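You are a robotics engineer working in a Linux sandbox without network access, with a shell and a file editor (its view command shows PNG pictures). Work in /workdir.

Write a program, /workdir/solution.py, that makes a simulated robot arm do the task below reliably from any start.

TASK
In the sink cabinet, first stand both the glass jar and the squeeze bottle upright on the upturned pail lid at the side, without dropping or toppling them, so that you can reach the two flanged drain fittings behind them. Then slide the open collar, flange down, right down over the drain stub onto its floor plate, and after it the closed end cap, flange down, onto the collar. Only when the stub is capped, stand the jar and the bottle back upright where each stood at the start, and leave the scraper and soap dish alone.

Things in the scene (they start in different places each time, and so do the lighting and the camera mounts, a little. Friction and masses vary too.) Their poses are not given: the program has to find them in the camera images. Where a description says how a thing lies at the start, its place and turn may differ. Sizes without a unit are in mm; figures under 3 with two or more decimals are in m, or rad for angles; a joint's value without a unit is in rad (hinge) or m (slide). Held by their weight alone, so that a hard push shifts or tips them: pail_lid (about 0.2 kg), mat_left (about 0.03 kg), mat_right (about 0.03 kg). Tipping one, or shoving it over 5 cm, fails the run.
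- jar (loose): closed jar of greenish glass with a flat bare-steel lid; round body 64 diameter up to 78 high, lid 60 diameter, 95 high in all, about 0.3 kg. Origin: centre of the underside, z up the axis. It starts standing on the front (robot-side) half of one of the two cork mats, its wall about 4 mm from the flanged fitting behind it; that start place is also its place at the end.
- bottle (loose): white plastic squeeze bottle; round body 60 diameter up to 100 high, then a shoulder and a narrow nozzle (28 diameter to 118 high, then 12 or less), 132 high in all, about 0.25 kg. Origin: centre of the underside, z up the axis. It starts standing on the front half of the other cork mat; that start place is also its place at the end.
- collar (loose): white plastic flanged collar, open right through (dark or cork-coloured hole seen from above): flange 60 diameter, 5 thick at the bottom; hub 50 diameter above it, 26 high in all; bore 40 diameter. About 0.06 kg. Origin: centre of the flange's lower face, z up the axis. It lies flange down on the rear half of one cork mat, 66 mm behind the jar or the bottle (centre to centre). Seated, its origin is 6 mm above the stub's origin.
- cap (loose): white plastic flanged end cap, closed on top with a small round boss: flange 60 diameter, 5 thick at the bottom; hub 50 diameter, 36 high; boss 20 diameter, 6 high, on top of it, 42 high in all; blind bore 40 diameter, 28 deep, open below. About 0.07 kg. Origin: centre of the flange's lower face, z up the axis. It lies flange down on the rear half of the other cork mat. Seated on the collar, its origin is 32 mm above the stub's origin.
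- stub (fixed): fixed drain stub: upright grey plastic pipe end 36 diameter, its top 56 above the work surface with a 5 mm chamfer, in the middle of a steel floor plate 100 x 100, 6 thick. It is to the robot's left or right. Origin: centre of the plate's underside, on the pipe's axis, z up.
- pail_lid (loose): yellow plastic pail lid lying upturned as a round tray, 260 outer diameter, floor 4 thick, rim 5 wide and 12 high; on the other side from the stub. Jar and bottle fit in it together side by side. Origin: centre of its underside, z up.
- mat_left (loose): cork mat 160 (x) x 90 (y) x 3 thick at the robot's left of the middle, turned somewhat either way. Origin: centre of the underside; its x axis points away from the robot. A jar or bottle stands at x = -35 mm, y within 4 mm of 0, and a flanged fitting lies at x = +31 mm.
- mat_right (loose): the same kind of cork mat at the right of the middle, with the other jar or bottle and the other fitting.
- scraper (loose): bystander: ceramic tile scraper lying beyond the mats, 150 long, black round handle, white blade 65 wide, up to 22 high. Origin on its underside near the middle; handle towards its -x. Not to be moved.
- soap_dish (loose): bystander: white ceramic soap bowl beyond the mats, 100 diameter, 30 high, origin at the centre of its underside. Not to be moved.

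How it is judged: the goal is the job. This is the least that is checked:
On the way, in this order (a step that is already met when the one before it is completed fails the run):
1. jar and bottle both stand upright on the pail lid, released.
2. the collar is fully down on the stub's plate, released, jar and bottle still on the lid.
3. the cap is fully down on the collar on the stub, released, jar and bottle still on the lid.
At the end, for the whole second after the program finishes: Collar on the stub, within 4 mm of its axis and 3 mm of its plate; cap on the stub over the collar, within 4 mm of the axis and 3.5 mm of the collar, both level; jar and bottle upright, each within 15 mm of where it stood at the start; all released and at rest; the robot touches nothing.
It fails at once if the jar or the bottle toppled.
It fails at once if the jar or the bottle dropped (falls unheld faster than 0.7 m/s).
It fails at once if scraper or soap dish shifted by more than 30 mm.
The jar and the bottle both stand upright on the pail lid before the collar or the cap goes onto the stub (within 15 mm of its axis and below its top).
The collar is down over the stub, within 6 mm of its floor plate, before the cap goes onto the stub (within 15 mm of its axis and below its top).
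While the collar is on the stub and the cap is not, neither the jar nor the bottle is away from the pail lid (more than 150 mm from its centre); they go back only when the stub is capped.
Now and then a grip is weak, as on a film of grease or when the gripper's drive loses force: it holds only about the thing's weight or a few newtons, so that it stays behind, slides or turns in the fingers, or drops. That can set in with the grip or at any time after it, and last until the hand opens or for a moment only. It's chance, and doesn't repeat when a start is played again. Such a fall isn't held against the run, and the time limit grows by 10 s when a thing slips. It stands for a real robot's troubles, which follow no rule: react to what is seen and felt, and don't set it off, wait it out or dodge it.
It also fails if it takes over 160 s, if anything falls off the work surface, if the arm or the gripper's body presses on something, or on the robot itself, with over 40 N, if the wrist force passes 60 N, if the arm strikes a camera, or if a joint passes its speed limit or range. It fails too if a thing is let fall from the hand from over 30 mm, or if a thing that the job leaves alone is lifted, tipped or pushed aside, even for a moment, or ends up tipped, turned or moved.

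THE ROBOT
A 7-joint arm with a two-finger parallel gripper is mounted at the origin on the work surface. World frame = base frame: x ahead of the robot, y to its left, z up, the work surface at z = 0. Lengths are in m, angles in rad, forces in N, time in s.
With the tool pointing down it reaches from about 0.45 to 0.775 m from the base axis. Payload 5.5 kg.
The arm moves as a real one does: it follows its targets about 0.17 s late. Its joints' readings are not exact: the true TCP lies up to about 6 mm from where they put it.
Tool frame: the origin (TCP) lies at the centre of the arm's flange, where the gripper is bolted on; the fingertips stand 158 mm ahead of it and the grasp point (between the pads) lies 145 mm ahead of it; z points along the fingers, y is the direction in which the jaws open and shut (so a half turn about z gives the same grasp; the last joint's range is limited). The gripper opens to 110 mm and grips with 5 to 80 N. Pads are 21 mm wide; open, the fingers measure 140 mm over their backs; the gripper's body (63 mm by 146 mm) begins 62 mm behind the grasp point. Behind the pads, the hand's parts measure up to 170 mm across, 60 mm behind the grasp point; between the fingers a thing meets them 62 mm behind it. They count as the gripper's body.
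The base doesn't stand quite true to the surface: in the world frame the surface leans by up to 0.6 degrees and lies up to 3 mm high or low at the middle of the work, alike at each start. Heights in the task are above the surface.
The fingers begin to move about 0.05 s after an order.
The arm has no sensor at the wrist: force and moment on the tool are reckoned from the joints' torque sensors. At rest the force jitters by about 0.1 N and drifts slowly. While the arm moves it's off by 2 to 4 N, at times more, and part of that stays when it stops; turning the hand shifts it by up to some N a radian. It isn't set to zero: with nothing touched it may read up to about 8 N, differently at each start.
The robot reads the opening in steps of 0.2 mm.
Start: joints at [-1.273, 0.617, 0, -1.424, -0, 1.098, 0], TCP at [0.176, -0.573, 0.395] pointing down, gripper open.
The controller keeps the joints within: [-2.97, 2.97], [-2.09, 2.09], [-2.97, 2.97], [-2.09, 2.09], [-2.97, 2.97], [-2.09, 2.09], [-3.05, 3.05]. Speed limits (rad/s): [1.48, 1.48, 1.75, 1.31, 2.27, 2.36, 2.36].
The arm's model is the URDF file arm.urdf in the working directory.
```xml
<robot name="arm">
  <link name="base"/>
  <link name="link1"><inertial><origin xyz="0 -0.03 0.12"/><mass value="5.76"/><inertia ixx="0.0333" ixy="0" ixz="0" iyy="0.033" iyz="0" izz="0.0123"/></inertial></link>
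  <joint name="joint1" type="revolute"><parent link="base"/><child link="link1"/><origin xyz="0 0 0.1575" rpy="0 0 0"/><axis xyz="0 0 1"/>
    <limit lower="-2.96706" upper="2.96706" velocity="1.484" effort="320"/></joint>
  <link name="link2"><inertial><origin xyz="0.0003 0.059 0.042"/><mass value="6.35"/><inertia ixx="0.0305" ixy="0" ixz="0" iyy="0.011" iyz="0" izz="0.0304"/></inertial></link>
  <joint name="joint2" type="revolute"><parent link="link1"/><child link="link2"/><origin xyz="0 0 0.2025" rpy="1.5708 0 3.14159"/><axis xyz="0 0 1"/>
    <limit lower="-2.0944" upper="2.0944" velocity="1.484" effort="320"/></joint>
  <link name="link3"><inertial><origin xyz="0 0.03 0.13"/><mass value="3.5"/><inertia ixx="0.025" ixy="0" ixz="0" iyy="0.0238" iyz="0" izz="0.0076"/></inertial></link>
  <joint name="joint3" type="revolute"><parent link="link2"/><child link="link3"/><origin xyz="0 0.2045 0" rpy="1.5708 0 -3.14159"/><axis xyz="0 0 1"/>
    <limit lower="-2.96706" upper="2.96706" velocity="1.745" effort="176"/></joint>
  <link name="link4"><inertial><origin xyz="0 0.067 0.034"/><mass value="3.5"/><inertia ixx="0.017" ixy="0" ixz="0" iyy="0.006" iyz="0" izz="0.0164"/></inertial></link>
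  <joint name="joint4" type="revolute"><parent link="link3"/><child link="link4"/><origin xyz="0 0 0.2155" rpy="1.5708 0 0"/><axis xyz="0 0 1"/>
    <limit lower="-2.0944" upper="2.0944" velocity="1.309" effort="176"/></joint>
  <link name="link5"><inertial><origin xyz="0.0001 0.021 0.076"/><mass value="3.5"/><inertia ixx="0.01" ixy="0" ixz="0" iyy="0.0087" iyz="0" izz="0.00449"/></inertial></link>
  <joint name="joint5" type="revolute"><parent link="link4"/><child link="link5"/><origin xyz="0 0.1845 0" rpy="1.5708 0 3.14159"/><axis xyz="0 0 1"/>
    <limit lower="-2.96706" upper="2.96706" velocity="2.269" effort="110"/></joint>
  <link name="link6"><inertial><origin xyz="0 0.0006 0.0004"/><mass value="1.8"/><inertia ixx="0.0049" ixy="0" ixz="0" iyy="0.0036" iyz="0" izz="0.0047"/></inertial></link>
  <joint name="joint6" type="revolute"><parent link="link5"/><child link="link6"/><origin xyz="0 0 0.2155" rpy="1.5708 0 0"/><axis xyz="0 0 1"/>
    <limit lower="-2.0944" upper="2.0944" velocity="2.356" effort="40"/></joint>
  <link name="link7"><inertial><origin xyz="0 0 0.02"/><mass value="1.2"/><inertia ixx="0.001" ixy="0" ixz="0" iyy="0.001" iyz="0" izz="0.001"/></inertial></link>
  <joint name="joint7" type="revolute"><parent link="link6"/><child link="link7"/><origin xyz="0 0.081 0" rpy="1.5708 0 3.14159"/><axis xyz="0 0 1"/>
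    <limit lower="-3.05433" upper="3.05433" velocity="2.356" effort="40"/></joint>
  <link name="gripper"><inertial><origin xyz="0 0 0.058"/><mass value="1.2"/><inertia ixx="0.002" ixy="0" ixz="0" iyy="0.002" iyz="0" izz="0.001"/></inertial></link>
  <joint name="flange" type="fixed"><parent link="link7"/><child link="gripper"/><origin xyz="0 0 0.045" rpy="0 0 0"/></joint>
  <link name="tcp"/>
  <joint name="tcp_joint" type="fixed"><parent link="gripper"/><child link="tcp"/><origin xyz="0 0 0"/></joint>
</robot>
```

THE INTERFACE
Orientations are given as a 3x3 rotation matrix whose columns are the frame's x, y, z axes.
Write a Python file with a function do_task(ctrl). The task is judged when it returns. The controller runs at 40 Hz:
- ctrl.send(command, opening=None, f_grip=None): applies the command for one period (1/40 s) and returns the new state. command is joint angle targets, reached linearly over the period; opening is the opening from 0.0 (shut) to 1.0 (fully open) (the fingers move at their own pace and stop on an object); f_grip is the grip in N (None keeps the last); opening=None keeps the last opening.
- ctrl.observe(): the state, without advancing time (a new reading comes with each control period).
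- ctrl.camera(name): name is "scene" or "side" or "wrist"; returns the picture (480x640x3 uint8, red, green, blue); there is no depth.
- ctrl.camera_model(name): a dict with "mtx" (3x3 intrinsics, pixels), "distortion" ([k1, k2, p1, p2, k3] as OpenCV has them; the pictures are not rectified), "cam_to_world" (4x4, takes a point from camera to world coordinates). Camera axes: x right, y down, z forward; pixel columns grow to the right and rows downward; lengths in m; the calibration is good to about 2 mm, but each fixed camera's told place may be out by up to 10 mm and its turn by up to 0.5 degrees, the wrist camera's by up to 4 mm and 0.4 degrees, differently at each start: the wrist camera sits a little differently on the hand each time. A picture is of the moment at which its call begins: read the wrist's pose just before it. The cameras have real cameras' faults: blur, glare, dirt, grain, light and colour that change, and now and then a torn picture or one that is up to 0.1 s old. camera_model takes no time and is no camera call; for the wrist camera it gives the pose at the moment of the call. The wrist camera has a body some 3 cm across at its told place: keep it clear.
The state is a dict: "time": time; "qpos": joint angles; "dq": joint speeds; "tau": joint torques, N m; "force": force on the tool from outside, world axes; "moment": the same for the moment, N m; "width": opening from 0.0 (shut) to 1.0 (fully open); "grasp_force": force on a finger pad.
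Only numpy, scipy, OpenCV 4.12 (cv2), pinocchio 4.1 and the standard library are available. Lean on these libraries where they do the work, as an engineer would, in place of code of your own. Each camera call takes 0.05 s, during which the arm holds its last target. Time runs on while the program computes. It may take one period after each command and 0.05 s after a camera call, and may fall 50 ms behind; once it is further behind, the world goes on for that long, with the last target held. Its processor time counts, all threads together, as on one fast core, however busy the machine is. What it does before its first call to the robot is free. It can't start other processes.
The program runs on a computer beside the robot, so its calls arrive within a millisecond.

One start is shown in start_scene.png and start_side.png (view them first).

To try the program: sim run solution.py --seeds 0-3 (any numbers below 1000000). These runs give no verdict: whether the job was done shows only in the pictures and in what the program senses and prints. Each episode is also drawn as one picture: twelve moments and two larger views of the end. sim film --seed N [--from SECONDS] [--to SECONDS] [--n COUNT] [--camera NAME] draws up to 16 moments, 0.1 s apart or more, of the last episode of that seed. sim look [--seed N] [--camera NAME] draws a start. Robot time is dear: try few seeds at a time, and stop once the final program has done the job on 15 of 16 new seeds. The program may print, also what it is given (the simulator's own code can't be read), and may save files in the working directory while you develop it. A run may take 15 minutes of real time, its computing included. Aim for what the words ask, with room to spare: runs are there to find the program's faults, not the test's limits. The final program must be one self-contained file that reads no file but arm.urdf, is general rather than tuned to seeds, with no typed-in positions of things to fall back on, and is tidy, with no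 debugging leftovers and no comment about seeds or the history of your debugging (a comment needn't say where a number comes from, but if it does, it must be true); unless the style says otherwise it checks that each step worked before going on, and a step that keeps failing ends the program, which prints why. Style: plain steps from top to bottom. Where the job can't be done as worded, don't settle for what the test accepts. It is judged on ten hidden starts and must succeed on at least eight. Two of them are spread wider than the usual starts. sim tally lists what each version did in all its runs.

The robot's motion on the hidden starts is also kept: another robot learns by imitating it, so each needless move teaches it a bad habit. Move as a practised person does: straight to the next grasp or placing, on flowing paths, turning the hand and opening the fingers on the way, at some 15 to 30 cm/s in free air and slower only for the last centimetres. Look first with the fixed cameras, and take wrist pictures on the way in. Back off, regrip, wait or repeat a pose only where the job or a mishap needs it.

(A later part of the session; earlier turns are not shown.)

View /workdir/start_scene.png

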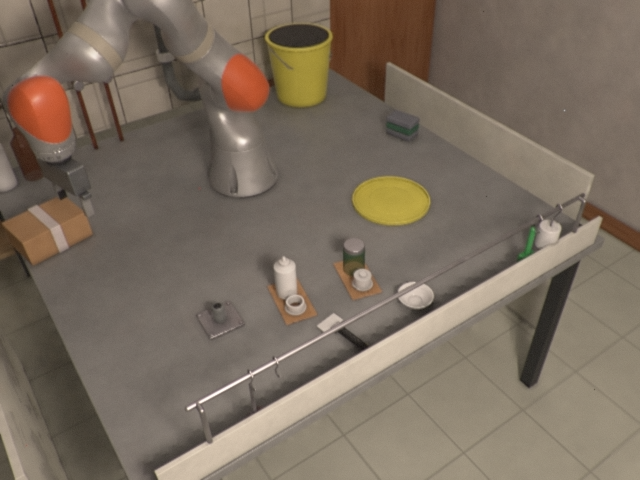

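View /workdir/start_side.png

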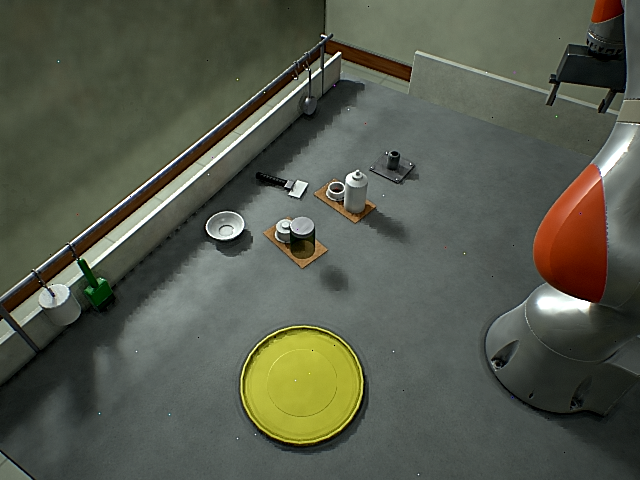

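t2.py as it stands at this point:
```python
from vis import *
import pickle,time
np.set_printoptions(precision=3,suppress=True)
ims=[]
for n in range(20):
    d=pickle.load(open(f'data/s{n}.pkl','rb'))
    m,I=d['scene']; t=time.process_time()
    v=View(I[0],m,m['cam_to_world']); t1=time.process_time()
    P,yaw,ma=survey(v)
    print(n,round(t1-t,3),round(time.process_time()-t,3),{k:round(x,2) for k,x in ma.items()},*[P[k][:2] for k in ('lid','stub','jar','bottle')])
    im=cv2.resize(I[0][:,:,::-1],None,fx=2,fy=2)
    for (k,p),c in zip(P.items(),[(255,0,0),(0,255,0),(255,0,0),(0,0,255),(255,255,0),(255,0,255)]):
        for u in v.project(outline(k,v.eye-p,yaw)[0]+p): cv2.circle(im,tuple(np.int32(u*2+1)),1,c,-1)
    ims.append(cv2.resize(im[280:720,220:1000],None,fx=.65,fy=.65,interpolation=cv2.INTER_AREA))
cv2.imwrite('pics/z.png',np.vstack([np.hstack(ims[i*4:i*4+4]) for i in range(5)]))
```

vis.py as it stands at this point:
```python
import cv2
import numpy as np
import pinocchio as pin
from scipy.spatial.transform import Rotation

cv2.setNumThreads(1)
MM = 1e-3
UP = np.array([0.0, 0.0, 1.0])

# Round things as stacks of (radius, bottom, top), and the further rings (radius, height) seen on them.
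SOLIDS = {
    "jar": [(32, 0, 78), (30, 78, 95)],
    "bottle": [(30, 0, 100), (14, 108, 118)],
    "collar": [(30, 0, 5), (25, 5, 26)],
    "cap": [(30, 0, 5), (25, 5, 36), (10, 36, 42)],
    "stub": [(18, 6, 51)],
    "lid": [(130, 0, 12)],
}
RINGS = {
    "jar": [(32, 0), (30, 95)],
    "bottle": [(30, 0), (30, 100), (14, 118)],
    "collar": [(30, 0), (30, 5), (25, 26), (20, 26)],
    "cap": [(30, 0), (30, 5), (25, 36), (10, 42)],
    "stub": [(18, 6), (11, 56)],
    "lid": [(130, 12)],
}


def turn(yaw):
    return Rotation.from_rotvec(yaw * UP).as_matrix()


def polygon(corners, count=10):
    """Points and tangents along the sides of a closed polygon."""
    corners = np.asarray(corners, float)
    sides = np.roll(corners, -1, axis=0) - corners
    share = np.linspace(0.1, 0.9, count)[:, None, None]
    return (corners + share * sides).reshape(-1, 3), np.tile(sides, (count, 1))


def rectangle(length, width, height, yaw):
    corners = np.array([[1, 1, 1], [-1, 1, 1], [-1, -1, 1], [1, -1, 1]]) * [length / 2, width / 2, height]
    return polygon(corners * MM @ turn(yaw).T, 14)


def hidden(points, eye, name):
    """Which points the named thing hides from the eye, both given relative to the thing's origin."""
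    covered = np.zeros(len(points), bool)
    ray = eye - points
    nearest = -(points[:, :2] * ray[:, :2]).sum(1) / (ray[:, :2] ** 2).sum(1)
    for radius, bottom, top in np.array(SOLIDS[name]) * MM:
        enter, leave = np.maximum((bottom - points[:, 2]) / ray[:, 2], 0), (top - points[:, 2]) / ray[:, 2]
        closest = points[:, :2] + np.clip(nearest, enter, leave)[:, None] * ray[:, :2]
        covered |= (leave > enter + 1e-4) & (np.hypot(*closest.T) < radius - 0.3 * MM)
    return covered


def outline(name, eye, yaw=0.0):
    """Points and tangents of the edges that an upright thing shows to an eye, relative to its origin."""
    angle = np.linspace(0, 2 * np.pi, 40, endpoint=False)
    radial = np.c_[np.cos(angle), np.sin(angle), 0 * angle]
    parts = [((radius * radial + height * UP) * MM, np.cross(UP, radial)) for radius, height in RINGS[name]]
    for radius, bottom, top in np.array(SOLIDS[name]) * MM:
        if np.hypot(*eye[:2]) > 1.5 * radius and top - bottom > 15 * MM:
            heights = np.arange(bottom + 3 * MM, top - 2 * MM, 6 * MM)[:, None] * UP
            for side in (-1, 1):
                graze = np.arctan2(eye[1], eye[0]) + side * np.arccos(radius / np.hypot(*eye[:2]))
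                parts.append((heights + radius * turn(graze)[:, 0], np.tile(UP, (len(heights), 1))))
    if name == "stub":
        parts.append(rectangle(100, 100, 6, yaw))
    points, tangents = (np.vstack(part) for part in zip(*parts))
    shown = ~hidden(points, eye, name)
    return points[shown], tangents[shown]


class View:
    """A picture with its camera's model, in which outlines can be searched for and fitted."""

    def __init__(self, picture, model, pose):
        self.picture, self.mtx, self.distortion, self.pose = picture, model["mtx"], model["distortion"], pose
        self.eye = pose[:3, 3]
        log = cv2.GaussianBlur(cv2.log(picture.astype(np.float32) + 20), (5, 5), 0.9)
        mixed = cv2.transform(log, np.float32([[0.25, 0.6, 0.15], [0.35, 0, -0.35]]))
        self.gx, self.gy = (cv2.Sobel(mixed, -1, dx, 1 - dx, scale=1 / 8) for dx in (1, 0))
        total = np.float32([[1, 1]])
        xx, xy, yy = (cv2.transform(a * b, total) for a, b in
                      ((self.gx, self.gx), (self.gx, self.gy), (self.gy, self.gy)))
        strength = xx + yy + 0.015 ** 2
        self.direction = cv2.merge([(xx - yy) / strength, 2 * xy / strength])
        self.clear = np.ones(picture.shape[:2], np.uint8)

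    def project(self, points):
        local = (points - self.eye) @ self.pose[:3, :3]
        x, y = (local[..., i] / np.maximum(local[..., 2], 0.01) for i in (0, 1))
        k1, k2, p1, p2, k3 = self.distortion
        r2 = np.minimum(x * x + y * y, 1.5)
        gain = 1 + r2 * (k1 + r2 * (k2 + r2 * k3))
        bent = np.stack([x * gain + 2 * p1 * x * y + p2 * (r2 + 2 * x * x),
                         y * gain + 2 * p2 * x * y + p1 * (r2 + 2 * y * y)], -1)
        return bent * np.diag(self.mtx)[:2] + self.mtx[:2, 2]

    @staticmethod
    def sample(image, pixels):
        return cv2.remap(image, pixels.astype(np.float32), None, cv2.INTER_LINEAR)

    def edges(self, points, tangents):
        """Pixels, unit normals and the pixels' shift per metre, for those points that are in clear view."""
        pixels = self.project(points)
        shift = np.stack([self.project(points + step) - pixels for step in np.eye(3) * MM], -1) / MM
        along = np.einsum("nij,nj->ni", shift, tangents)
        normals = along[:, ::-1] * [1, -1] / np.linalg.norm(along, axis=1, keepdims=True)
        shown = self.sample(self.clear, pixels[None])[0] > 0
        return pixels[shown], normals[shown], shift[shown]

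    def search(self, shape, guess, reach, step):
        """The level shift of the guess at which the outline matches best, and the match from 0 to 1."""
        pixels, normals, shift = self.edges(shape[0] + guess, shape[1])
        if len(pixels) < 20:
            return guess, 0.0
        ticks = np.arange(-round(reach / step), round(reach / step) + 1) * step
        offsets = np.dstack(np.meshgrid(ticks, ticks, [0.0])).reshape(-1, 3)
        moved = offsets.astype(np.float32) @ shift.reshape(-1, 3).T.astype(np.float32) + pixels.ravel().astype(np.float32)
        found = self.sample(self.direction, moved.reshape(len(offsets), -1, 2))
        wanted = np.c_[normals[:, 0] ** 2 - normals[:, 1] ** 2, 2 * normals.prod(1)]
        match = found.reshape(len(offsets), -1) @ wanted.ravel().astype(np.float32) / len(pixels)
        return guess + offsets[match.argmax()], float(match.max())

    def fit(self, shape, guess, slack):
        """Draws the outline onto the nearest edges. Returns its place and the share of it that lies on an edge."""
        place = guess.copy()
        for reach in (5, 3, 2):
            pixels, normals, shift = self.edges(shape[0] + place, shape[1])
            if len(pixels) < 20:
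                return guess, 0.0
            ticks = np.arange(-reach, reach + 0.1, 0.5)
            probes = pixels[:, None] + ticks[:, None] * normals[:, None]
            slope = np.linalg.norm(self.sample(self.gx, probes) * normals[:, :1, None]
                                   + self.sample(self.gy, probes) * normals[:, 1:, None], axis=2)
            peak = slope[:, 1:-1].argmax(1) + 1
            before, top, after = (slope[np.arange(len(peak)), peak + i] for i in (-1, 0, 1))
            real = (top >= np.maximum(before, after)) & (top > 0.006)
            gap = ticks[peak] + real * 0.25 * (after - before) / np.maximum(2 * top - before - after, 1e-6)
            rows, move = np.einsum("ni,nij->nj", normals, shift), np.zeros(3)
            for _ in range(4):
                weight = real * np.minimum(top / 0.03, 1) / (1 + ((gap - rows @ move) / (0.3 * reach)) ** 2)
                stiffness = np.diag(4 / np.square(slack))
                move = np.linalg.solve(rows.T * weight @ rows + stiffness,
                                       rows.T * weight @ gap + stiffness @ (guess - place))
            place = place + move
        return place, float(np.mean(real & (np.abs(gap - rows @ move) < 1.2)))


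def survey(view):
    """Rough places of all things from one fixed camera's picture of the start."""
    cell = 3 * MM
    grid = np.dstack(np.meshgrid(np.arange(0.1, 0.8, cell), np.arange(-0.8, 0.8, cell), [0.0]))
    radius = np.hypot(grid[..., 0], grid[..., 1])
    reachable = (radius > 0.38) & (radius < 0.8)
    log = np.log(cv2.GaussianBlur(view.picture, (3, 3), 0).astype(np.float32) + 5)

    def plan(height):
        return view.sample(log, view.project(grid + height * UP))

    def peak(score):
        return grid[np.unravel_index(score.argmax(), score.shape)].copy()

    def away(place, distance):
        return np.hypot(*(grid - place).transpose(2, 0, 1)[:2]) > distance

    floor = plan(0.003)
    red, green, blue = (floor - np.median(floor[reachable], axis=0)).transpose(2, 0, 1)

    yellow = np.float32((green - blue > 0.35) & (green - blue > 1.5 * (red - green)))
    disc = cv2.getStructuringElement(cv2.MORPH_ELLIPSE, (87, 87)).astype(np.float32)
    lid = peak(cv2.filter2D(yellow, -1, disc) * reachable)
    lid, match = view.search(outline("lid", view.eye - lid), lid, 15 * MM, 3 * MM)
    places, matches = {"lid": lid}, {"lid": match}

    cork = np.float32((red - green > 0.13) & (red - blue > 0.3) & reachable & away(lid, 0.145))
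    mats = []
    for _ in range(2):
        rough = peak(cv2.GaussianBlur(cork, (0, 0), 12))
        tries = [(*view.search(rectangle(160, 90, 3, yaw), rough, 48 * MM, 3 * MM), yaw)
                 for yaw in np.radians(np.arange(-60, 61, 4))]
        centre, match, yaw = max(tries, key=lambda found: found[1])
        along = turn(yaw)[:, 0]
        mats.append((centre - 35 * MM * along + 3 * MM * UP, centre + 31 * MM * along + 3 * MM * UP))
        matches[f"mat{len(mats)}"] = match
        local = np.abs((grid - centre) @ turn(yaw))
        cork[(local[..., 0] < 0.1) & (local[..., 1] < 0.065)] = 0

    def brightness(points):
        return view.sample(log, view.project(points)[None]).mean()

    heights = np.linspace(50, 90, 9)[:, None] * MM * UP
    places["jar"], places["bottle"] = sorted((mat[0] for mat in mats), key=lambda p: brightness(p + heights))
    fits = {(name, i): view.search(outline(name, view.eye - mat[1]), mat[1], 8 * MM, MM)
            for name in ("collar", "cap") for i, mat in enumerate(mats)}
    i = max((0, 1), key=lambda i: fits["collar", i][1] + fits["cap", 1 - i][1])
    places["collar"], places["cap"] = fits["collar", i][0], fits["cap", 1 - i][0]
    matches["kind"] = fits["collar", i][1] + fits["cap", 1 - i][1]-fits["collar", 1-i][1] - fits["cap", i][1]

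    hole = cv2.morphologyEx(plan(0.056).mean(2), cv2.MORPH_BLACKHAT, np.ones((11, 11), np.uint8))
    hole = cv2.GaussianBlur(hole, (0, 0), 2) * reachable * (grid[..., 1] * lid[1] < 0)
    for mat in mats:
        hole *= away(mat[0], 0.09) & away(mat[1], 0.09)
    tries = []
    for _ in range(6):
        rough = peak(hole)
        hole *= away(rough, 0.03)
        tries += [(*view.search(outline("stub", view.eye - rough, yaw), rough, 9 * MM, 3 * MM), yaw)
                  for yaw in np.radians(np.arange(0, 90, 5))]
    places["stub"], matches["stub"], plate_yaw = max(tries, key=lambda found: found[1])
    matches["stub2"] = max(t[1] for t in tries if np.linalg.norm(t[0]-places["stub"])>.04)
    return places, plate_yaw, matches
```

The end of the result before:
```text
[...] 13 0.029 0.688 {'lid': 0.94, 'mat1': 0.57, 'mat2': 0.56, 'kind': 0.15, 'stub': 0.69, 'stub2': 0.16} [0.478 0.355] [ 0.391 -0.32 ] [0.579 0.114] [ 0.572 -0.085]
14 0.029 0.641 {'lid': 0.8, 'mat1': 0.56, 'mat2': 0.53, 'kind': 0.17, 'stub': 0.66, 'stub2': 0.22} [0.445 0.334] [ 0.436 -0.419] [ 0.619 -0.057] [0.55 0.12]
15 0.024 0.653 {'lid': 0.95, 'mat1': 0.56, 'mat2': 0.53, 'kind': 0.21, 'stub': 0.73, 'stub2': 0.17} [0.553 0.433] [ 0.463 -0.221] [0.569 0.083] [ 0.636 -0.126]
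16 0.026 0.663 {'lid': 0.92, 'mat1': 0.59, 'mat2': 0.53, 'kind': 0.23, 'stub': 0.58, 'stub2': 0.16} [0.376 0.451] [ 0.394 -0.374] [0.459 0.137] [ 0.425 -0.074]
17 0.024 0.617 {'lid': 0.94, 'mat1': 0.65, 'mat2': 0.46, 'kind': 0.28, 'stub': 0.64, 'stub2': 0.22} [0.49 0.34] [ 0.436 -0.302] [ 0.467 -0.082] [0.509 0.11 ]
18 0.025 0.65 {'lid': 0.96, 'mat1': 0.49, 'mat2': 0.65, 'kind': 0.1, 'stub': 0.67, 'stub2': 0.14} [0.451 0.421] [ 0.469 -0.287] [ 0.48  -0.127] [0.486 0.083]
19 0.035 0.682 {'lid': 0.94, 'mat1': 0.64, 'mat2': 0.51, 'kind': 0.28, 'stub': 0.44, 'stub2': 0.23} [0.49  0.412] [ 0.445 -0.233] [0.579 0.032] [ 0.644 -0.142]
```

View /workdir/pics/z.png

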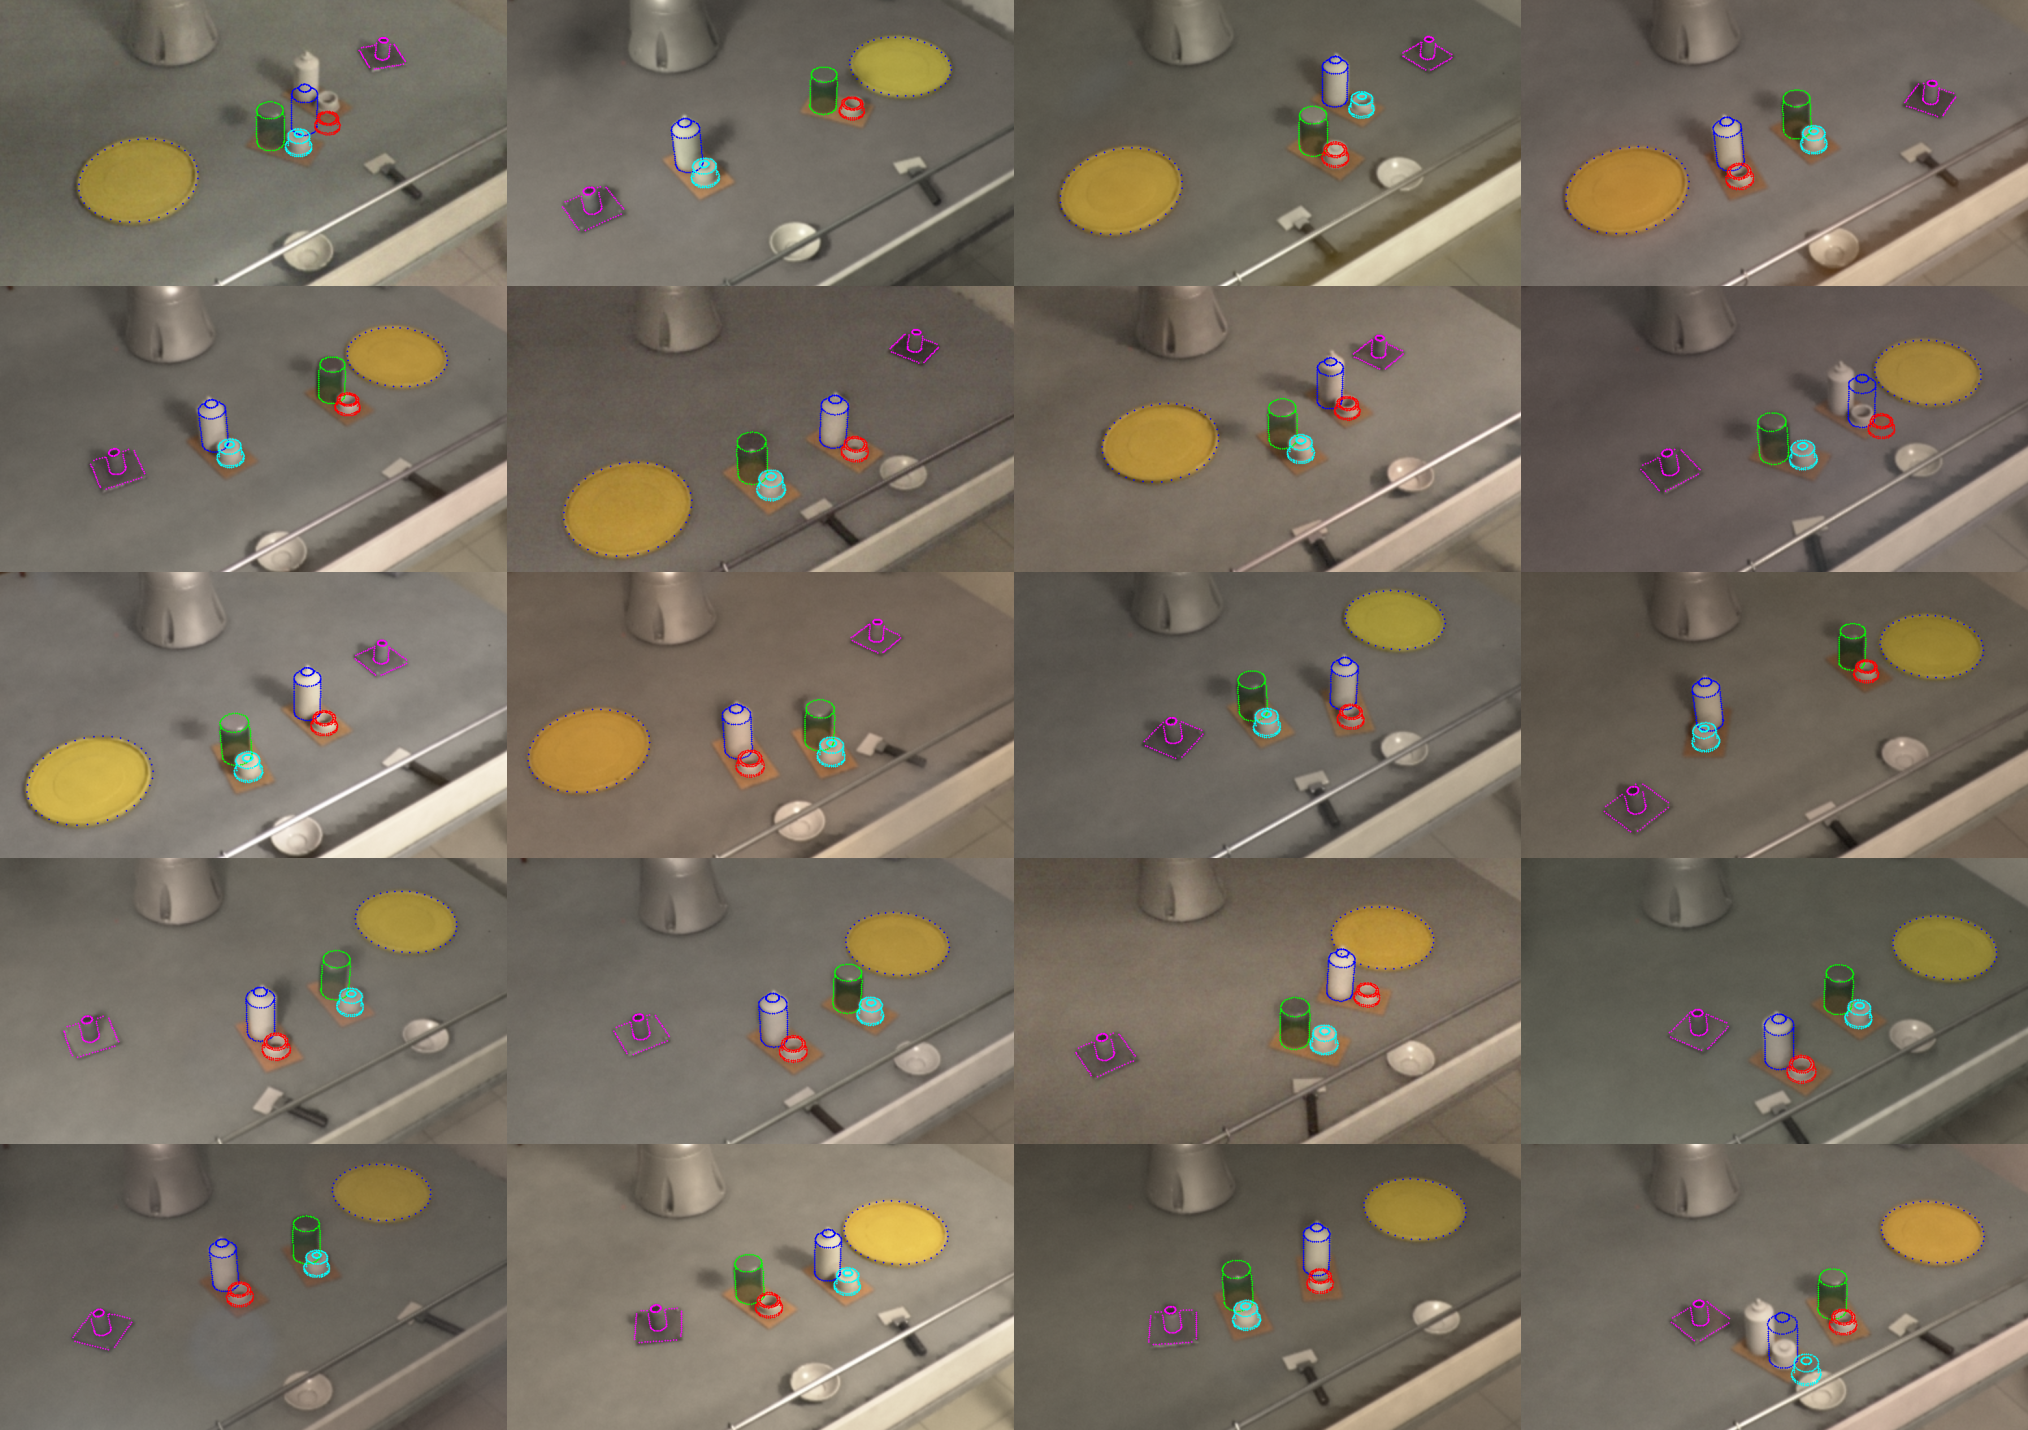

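```bash
cd /workdir; python - <<'E'
s=open('vis.py').read()
a=s.index("    cork = np.float32(");b=s.index("    hole = cv2.morph")
s=s[:a]+'''    cork = np.float32(np.clip(np.minimum(red - green - 0.05, (red - blue) / 2 - 0.08) / 0.1, 0, 1) * away(lid, 0.14))
    white = np.clip((plan(0.015) - table).min(2) / 0.3, 0, 1)
    fitting = cv2.blur(white, (13, 13))
    patch = np.dstack(np.meshgrid(np.arange(-36, 37) * cell, np.arange(-36, 37) * cell, [0.0]))
    yaws, scores = np.radians(np.arange(-60, 61, 5)), []
    for yaw in yaws:
        x, y = (patch @ turn(yaw)).transpose(2, 0, 1)[:2] / MM
        outside = np.maximum(np.abs(x + 31) - 80, np.abs(y) - 45)
        kernel = (outside < 0) * (np.hypot(x, y) > 28) * (np.hypot(x + 66, y) > 28) - 1.0 * ((outside > 2) & (outside < 15))
        scores.append(cv2.filter2D(cork, -1, np.float32(kernel / np.sum(kernel > 0))) * fitting * reachable)
    best, mats = np.max(scores, axis=0), []
    for _ in range(2):
        behind = peak(best) + 3 * MM * UP
        yaw = yaws[np.array(scores).reshape(len(yaws), -1)[:, best.argmax()].argmax()]
        matches[f"mat{len(mats)}"] = float(best.max())
        mats.append((behind - 66 * MM * turn(yaw)[:, 0], behind))
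        best *= away(behind, 0.1)
    matches["mat3"]=float(best.max())

    def shades(place, low, high):
        return view.sample(log, view.project(place + np.linspace(low, high, 12)[:, None] * MM * UP)[None])[0].mean(1)

    places["jar"], places["bottle"] = sorted((mat[0] for mat in mats), key=lambda p: shades(p, 50, 90).mean())
    places["collar"], places["cap"] = sorted((mat[1] for mat in mats), key=lambda p: shades(p, 18, 34).mean())
    matches['kind']=float(shades(places['cap'],18,34).mean()-shades(places['collar'],18,34).mean())
    for name in ("jar", "bottle", "collar", "cap"):
        places[name], matches[name] = view.search(outline(name, view.eye - places[name]), places[name], 12 * MM, 2 * MM)

'''+s[b:]
s=s.replace("""    red, green, blue = (floor - np.median(floor[reachable], axis=0)).transpose(2, 0, 1)""","""    table = np.median(floor[reachable], axis=0)
    red, green, blue = (floor - table).transpose(2, 0, 1)""")
open('vis.py','w').write(s)
E
python t2.py | cut -c1-220
```

View /workdir/pics/z.png

```text
0 0.063 0.918 {'lid': 0.91, 'mat0': 0.35, 'mat1': 0.23, 'mat3': 0.05, 'kind': 0.45, 'jar': 0.73, 'bottle': 0.46, 'collar': 0.63, 'cap': 0.56, 'stub': 0.66, 'stub2': 0.29} [ 0.409 -0.311] [0.364 0.433] [0.467 0.005] [0.37
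1 0.053 0.853 {'lid': 0.93, 'mat0': 0.5, 'mat1': 0.35, 'mat3': 0.07, 'kind': 0.52, 'jar': 0.66, 'bottle': 0.5, 'collar': 0.69, 'cap': 0.59, 'stub': 0.61, 'stub2': 0.27} [0.436 0.421] [ 0.439 -0.44 ] [0.446 0.164] [ 0.43 
2 0.024 0.816 {'lid': 0.95, 'mat0': 0.6, 'mat1': 0.42, 'mat3': 0.15, 'kind': 0.2, 'jar': 0.68, 'bottle': 0.59, 'collar': 0.74, 'cap': 0.72, 'stub': 0.56, 'stub2': 0.25} [ 0.418 -0.392] [0.445 0.469] [0.548 0.027] [0.442 
3 0.023 0.791 {'lid': 0.93, 'mat0': 0.53, 'mat1': 0.37, 'mat3': 0.14, 'kind': 0.63, 'jar': 0.6, 'bottle': 0.53, 'collar': 0.64, 'cap': 0.6, 'stub': 0.75, 'stub2': 0.23} [ 0.43 -0.41] [0.58  0.322] [ 0.484 -0.008] [ 0.476
4 0.023 0.794 {'lid': 0.94, 'mat0': 0.5, 'mat1': 0.38, 'mat3': 0.05, 'kind': 0.17, 'jar': 0.64, 'bottle': 0.48, 'collar': 0.72, 'cap': 0.6, 'stub': 0.62, 'stub2': 0.17} [0.415 0.433] [ 0.367 -0.344] [0.433 0.194] [ 0.413
5 0.031 0.844 {'lid': 0.95, 'mat0': 0.62, 'mat1': 0.47, 'mat3': 0.14, 'kind': 0.26, 'jar': 0.6, 'bottle': 0.59, 'collar': 0.76, 'cap': 0.71, 'stub': 0.79, 'stub2': 0.22} [ 0.523 -0.413] [0.433 0.451] [ 0.583 -0.147] [0.5
6 0.024 0.742 {'lid': 0.92, 'mat0': 0.34, 'mat1': 0.18, 'mat3': 0.05, 'kind': 0.53, 'jar': 0.56, 'bottle': 0.41, 'collar': 0.55, 'cap': 0.64, 'stub': 0.59, 'stub2': 0.22} [ 0.364 -0.263] [0.391 0.355] [ 0.511 -0.031] [0.
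7 0.022 0.833 {'lid': 0.93, 'mat0': 0.36, 'mat1': 0.19, 'mat3': 0.08, 'kind': 0.38, 'jar': 0.73, 'bottle': 0.45, 'collar': 0.65, 'cap': 0.62, 'stub': 0.56, 'stub2': 0.21} [0.532 0.367] [ 0.433 -0.302] [ 0.529 -0.089] [0.
8 0.044 0.822 {'lid': 0.94, 'mat0': 0.51, 'mat1': 0.33, 'mat3': 0.05, 'kind': 0.61, 'jar': 0.41, 'bottle': 0.47, 'collar': 0.62, 'cap': 0.66, 'stub': 0.54, 'stub2': 0.23} [ 0.442 -0.455] [0.475 0.31 ] [ 0.556 -0.161] [0.
9 0.023 0.865 {'lid': 0.94, 'mat0': 0.55, 'mat1': 0.43, 'mat3': 0.09, 'kind': 0.23, 'jar': 0.49, 'bottle': 0.58, 'collar': 0.69, 'cap': 0.67, 'stub': 0.6, 'stub2': 0.19} [ 0.346 -0.389] [0.385 0.394] [0.602 0.039] [ 0.52
10 0.032 0.874 {'lid': 0.95, 'mat0': 0.52, 'mat1': 0.36, 'mat3': 0.11, 'kind': 0.24, 'jar': 0.53, 'bottle': 0.53, 'collar': 0.62, 'cap': 0.6, 'stub': 0.68, 'stub2': 0.23} [0.4   0.439] [ 0.445 -0.245] [ 0.472 -0.055] [0.
11 0.024 0.789 {'lid': 0.93, 'mat0': 0.55, 'mat1': 0.37, 'mat3': 0.09, 'kind': 0.21, 'jar': 0.54, 'bottle': 0.54, 'collar': 0.75, 'cap': 0.58, 'stub': 0.5, 'stub2': 0.21} [0.46  0.406] [ 0.526 -0.44 ] [0.39  0.206] [ 0.3
12 0.023 0.786 {'lid': 0.95, 'mat0': 0.39, 'mat1': 0.29, 'mat3': 0.09, 'kind': 0.32, 'jar': 0.58, 'bottle': 0.52, 'collar': 0.72, 'cap': 0.6, 'stub': 0.69, 'stub2': 0.13} [0.451 0.421] [ 0.385 -0.419] [0.557 0.104] [ 0.5
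13 0.023 0.784 {'lid': 0.94, 'mat0': 0.55, 'mat1': 0.36, 'mat3': 0.09, 'kind': 0.29, 'jar': 0.61, 'bottle': 0.64, 'collar': 0.77, 'cap': 0.67, 'stub': 0.69, 'stub2': 0.16} [0.478 0.355] [ 0.391 -0.32 ] [0.579 0.116] [ 0.
14 0.022 0.787 {'lid': 0.8, 'mat0': 0.59, 'mat1': 0.49, 'mat3': 0.09, 'kind': 0.17, 'jar': 0.81, 'bottle': 0.68, 'collar': 0.78, 'cap': 0.8, 'stub': 0.66, 'stub2': 0.22} [0.445 0.334] [ 0.436 -0.419] [ 0.621 -0.057] [0.5
15 0.029 0.82 {'lid': 0.95, 'mat0': 0.54, 'mat1': 0.38, 'mat3': 0.14, 'kind': 0.28, 'jar': 0.66, 'bottle': 0.71, 'collar': 0.8, 'cap': 0.7, 'stub': 0.73, 'stub2': 0.17} [0.553 0.433] [ 0.463 -0.221] [0.57  0.081] [ 0.631
16 0.022 0.828 {'lid': 0.92, 'mat0': 0.4, 'mat1': 0.23, 'mat3': 0.06, 'kind': 0.15, 'jar': 0.56, 'bottle': 0.53, 'collar': 0.74, 'cap': 0.68, 'stub': 0.58, 'stub2': 0.16} [0.376 0.451] [ 0.394 -0.374] [0.457 0.134] [ 0.4
17 0.029 0.849 {'lid': 0.94, 'mat0': 0.37, 'mat1': 0.18, 'mat3': 0.14, 'kind': 0.65, 'jar': 0.57, 'bottle': 0.39, 'collar': 0.6, 'cap': 0.58, 'stub': 0.64, 'stub2': 0.22} [0.49 0.34] [ 0.436 -0.302] [ 0.47  -0.084] [0.50
18 0.022 0.81 {'lid': 0.96, 'mat0': 0.55, 'mat1': 0.54, 'mat3': 0.1, 'kind': 0.26, 'jar': 0.46, 'bottle': 0.55, 'collar': 0.64, 'cap': 0.7, 'stub': 0.67, 'stub2': 0.14} [0.451 0.421] [ 0.469 -0.287] [ 0.486 -0.129] [0.48
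19 0.023 0.837 {'lid': 0.94, 'mat0': 0.53, 'mat1': 0.4, 'mat3': 0.18, 'kind': 0.31, 'jar': 0.47, 'bottle': 0.57, 'collar': 0.77, 'cap': 0.69, 'stub': 0.44, 'stub2': 0.23} [0.49  0.412] [ 0.445 -0.233] [0.572 0.037] [ 0.5
```

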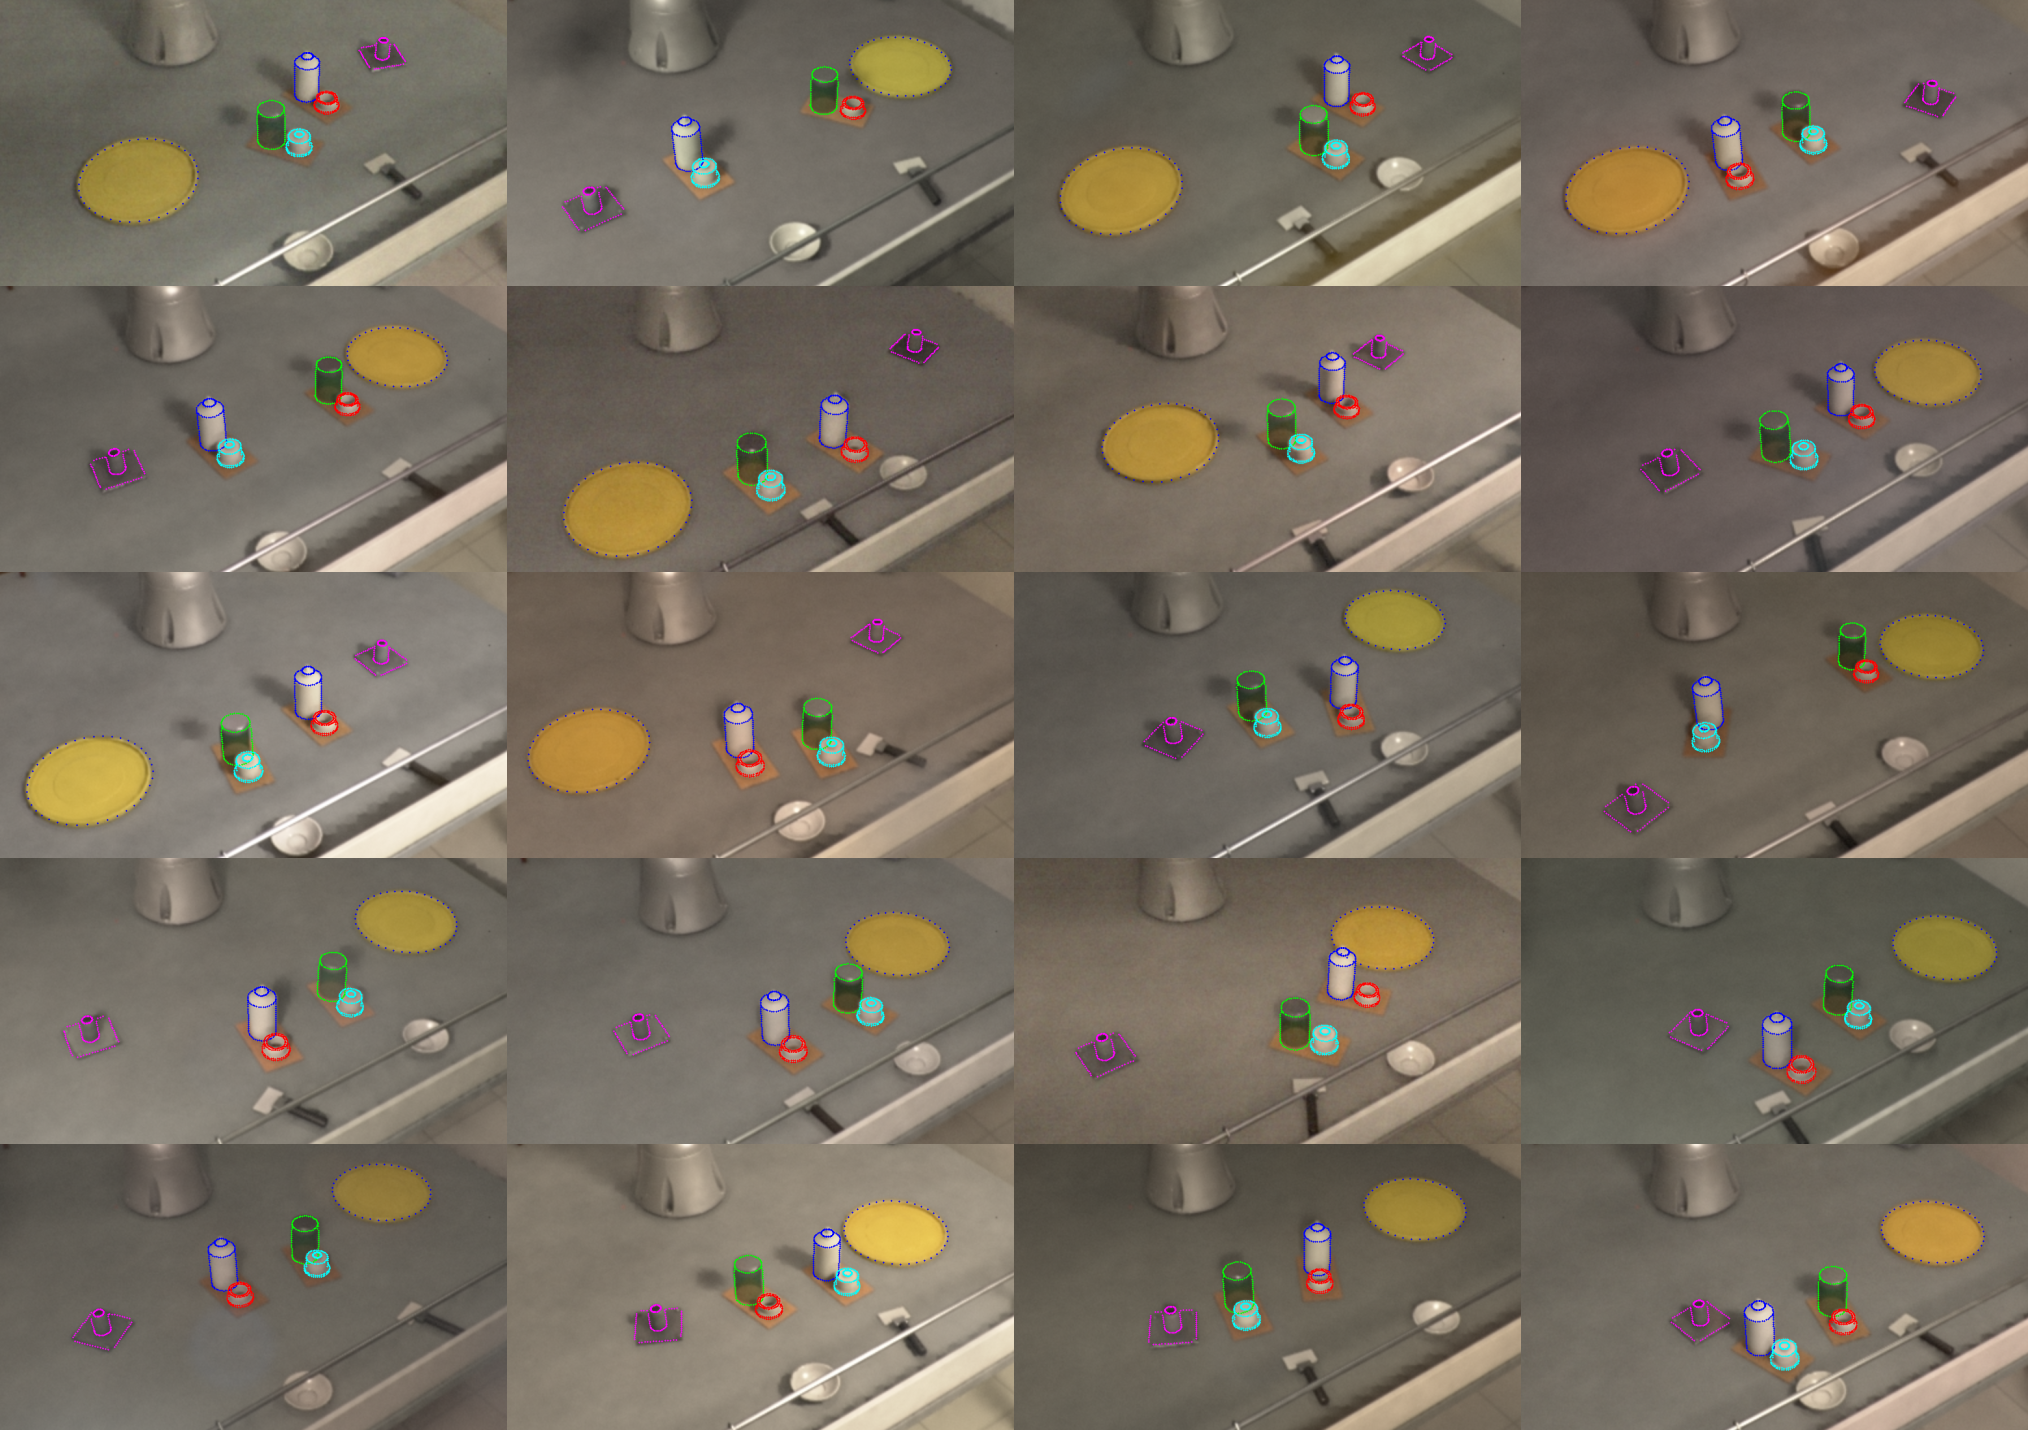

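```bash
cd /workdir; cat > t3.py <<'E'
from vis import *
import pickle,time
np.set_printoptions(precision=2,suppress=True)
M=pin.buildModelFromUrdf('arm.urdf');D=M.createData()
def pads(w=55,top=121,th=4,hw=10.5):
    P=[];T=[]
    for s in (-1,1):
        for a,b in [((-hw,w,158),(hw,w,158)),((hw,w,158),(hw,w,top)),((hw,w,top),(hw,w+th,top)),((hw,w+th,top),(-hw,w+th,top)),((-hw,w+th,top),(-hw,w+th,158)),((-hw,w,158),(-hw,w+th,158))]:
            a,b=np.array([a,b])*[1,s,1]*MM
            n=6 if np.linalg.norm(b-a)<.006 else 12
            P.append(np.linspace(a,b,n+4)[2:-2]);T.append(np.tile(b-a,(n,1)))
    return np.vstack(P),np.vstack(T)
V=[]
for n in range(20):
    d=pickle.load(open(f'data/s{n}.pkl','rb'))
    pin.framesForwardKinematics(M,D,d['state']['qpos']);T=D.oMf[M.getFrameId('tcp')].homogeneous
    m,I=d['wrist'];V.append([View(i,m,np.linalg.inv(T)@m['cam_to_world']) for i in I[:2]])
v=V[1][0]
for u in [(169.5,306.5),(175,353),(150,396),(142,344),(452.5,305.5),(447,352),(472,396)]:
    r=v.pose[:3,:3]@np.r_[cv2.undistortPoints(np.array([[u]],float),v.mtx,v.distortion)[0,0],1]
    print(u,(v.eye+r*(np.sign(r[1])*.055-v.eye[1])/r[1])*1000)
def cal(v,sh):
    p,m=max((v.search(sh,z*UP*MM,6*MM,.5*MM) for z in (-4,-2,0,2,4)),key=lambda t:t[1])
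    p,q=v.fit(sh,p,[4*MM]*3); return p,m,q
for top in (120,121,122,123,124):
  for hw in (10,10.5,11):
    R=[cal(v[0],pads(top=top,hw=hw)) for v in V]
    print(top,hw,np.mean([r[0] for r in R],0)*1000,np.mean([r[1:] for r in R],0))
for v in V:
    print([(np.round(r[0]*1000,1),round(r[1],2),round(r[2],2)) for r in (cal(x,pads(top=122)) for x in v)])
E
python t3.py
```

```text
(169.5, 306.5) [-11.23  55.   151.64]
(175, 353) [  8.66  55.   151.03]
(150, 396) [  8.5   55.   126.07]
(142, 344) [-11.09  55.   126.39]
(452.5, 305.5) [ -6.17 -55.   162.18]
(447, 352) [ 15.39 -55.   161.75]
(472, 396) [ 15.34 -55.   134.33]
120 10 [ 0.98 -0.25 -1.12] [0.59 0.52]
120 10.5 [ 1.22 -0.26 -1.6 ] [0.59 0.48]
120 11 [ 1.81 -0.24 -1.48] [0.57 0.45]
121 10 [ 0.97 -0.24 -1.07] [0.6  0.53]
121 10.5 [ 0.83 -0.26 -1.57] [0.6  0.49]
121 11 [ 1.85 -0.24 -1.44] [0.56 0.41]
122 10 [ 1.04 -0.23 -0.9 ] [0.61 0.54]
122 10.5 [ 0.8  -0.26 -1.59] [0.61 0.5 ]
122 11 [ 1.58 -0.25 -1.41] [0.56 0.38]
123 10 [ 1.03 -0.24 -0.86] [0.63 0.56]
123 10.5 [ 0.85 -0.26 -1.56] [0.63 0.5 ]
123 11 [ 1.57 -0.26 -1.4 ] [0.58 0.41]
124 10 [ 1.04 -0.26 -0.97] [0.65 0.58]
124 10.5 [ 0.85 -0.3  -1.46] [0.64 0.52]
124 11 [ 1.62 -0.29 -1.42] [0.59 0.43]
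[(array([ 2.4, -1.6, -2. ]), 0.63, 0.48), (array([ 2.4, -1.6, -2. ]), 0.63, 0.47)]
[(array([ 1.9,  2.3, -1.3]), 0.66, 0.53), (array([ 1.9,  2.3, -1.4]), 0.66, 0.5)]
[(array([ 3.4, -1.1, -0.3]), 0.58, 0.47), (array([ 3.4, -1.1, -0.3]), 0.58, 0.43)]
[(array([-0.2, -0.5, -2.6]), 0.59, 0.45), (array([-0.2, -0.5, -2.5]), 0.59, 0.45)]
[(array([-0.3, -0.5,  2.3]), 0.71, 0.53), (array([-0.3, -0.5,  2.3]), 0.7, 0.5)]
[(array([-2.6, -1.5,  1. ]), 0.72, 0.61), (array([-2.6, -1.5,  1. ]), 0.72, 0.61)]
[(array([ 0.2, -1.7, -3.7]), 0.54, 0.5), (array([ 0.2, -1.7, -3.7]), 0.54, 0.56)]
[(array([ 0.2,  0.6, -1.8]), 0.65, 0.5), (array([ 0.2,  0.6, -1.8]), 0.65, 0.47)]
[(array([ 1.1,  0.9, -1.6]), 0.54, 0.47), (array([ 1.1,  0.9, -1.7]), 0.54, 0.47)]
[(array([ 0.1, -2.2, -1.9]), 0.58, 0.53), (array([ 0.1, -2.2, -1.9]), 0.58, 0.55)]
[(array([2.7, 2.1, 1.2]), 0.64, 0.48), (array([2.7, 2.1, 1.1]), 0.64, 0.49)]
[(array([ 3.4, -1.8,  0.4]), 0.61, 0.49), (array([ 3.4, -1.8,  0.4]), 0.61, 0.51)]
[(array([-1.3, -0.1, -3.3]), 0.62, 0.53), (array([-1.3, -0.1, -3.3]), 0.63, 0.51)]
[(array([ 0.1, -2.5, -2.5]), 0.58, 0.53), (array([ 0.2, -2.5, -2.5]), 0.58, 0.53)]
[(array([ 1.7, -1.4, -1.5]), 0.62, 0.57), (array([ 1.8, -1.4, -1.5]), 0.62, 0.52)]
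[(array([-0.6,  3.2, -3.3]), 0.6, 0.47), (array([-0.6,  3.2, -3.4]), 0.6, 0.48)]
[(array([ 2.1,  0.1, -3. ]), 0.63, 0.53), (array([ 2.1,  0.1, -3. ]), 0.59, 0.51)]
[(array([-1.9,  0. , -3.2]), 0.61, 0.41), (array([-2. ,  0. , -3.2]), 0.62, 0.4)]
[(array([ 2.3, -1.1, -3.7]), 0.58, 0.51), (array([ 2.3, -1.1, -3.6]), 0.57, 0.52)]
[(array([ 1.4,  1.6, -0.7]), 0.59, 0.42), (array([ 1.5,  1.6, -0.7]), 0.6, 0.4)]
```

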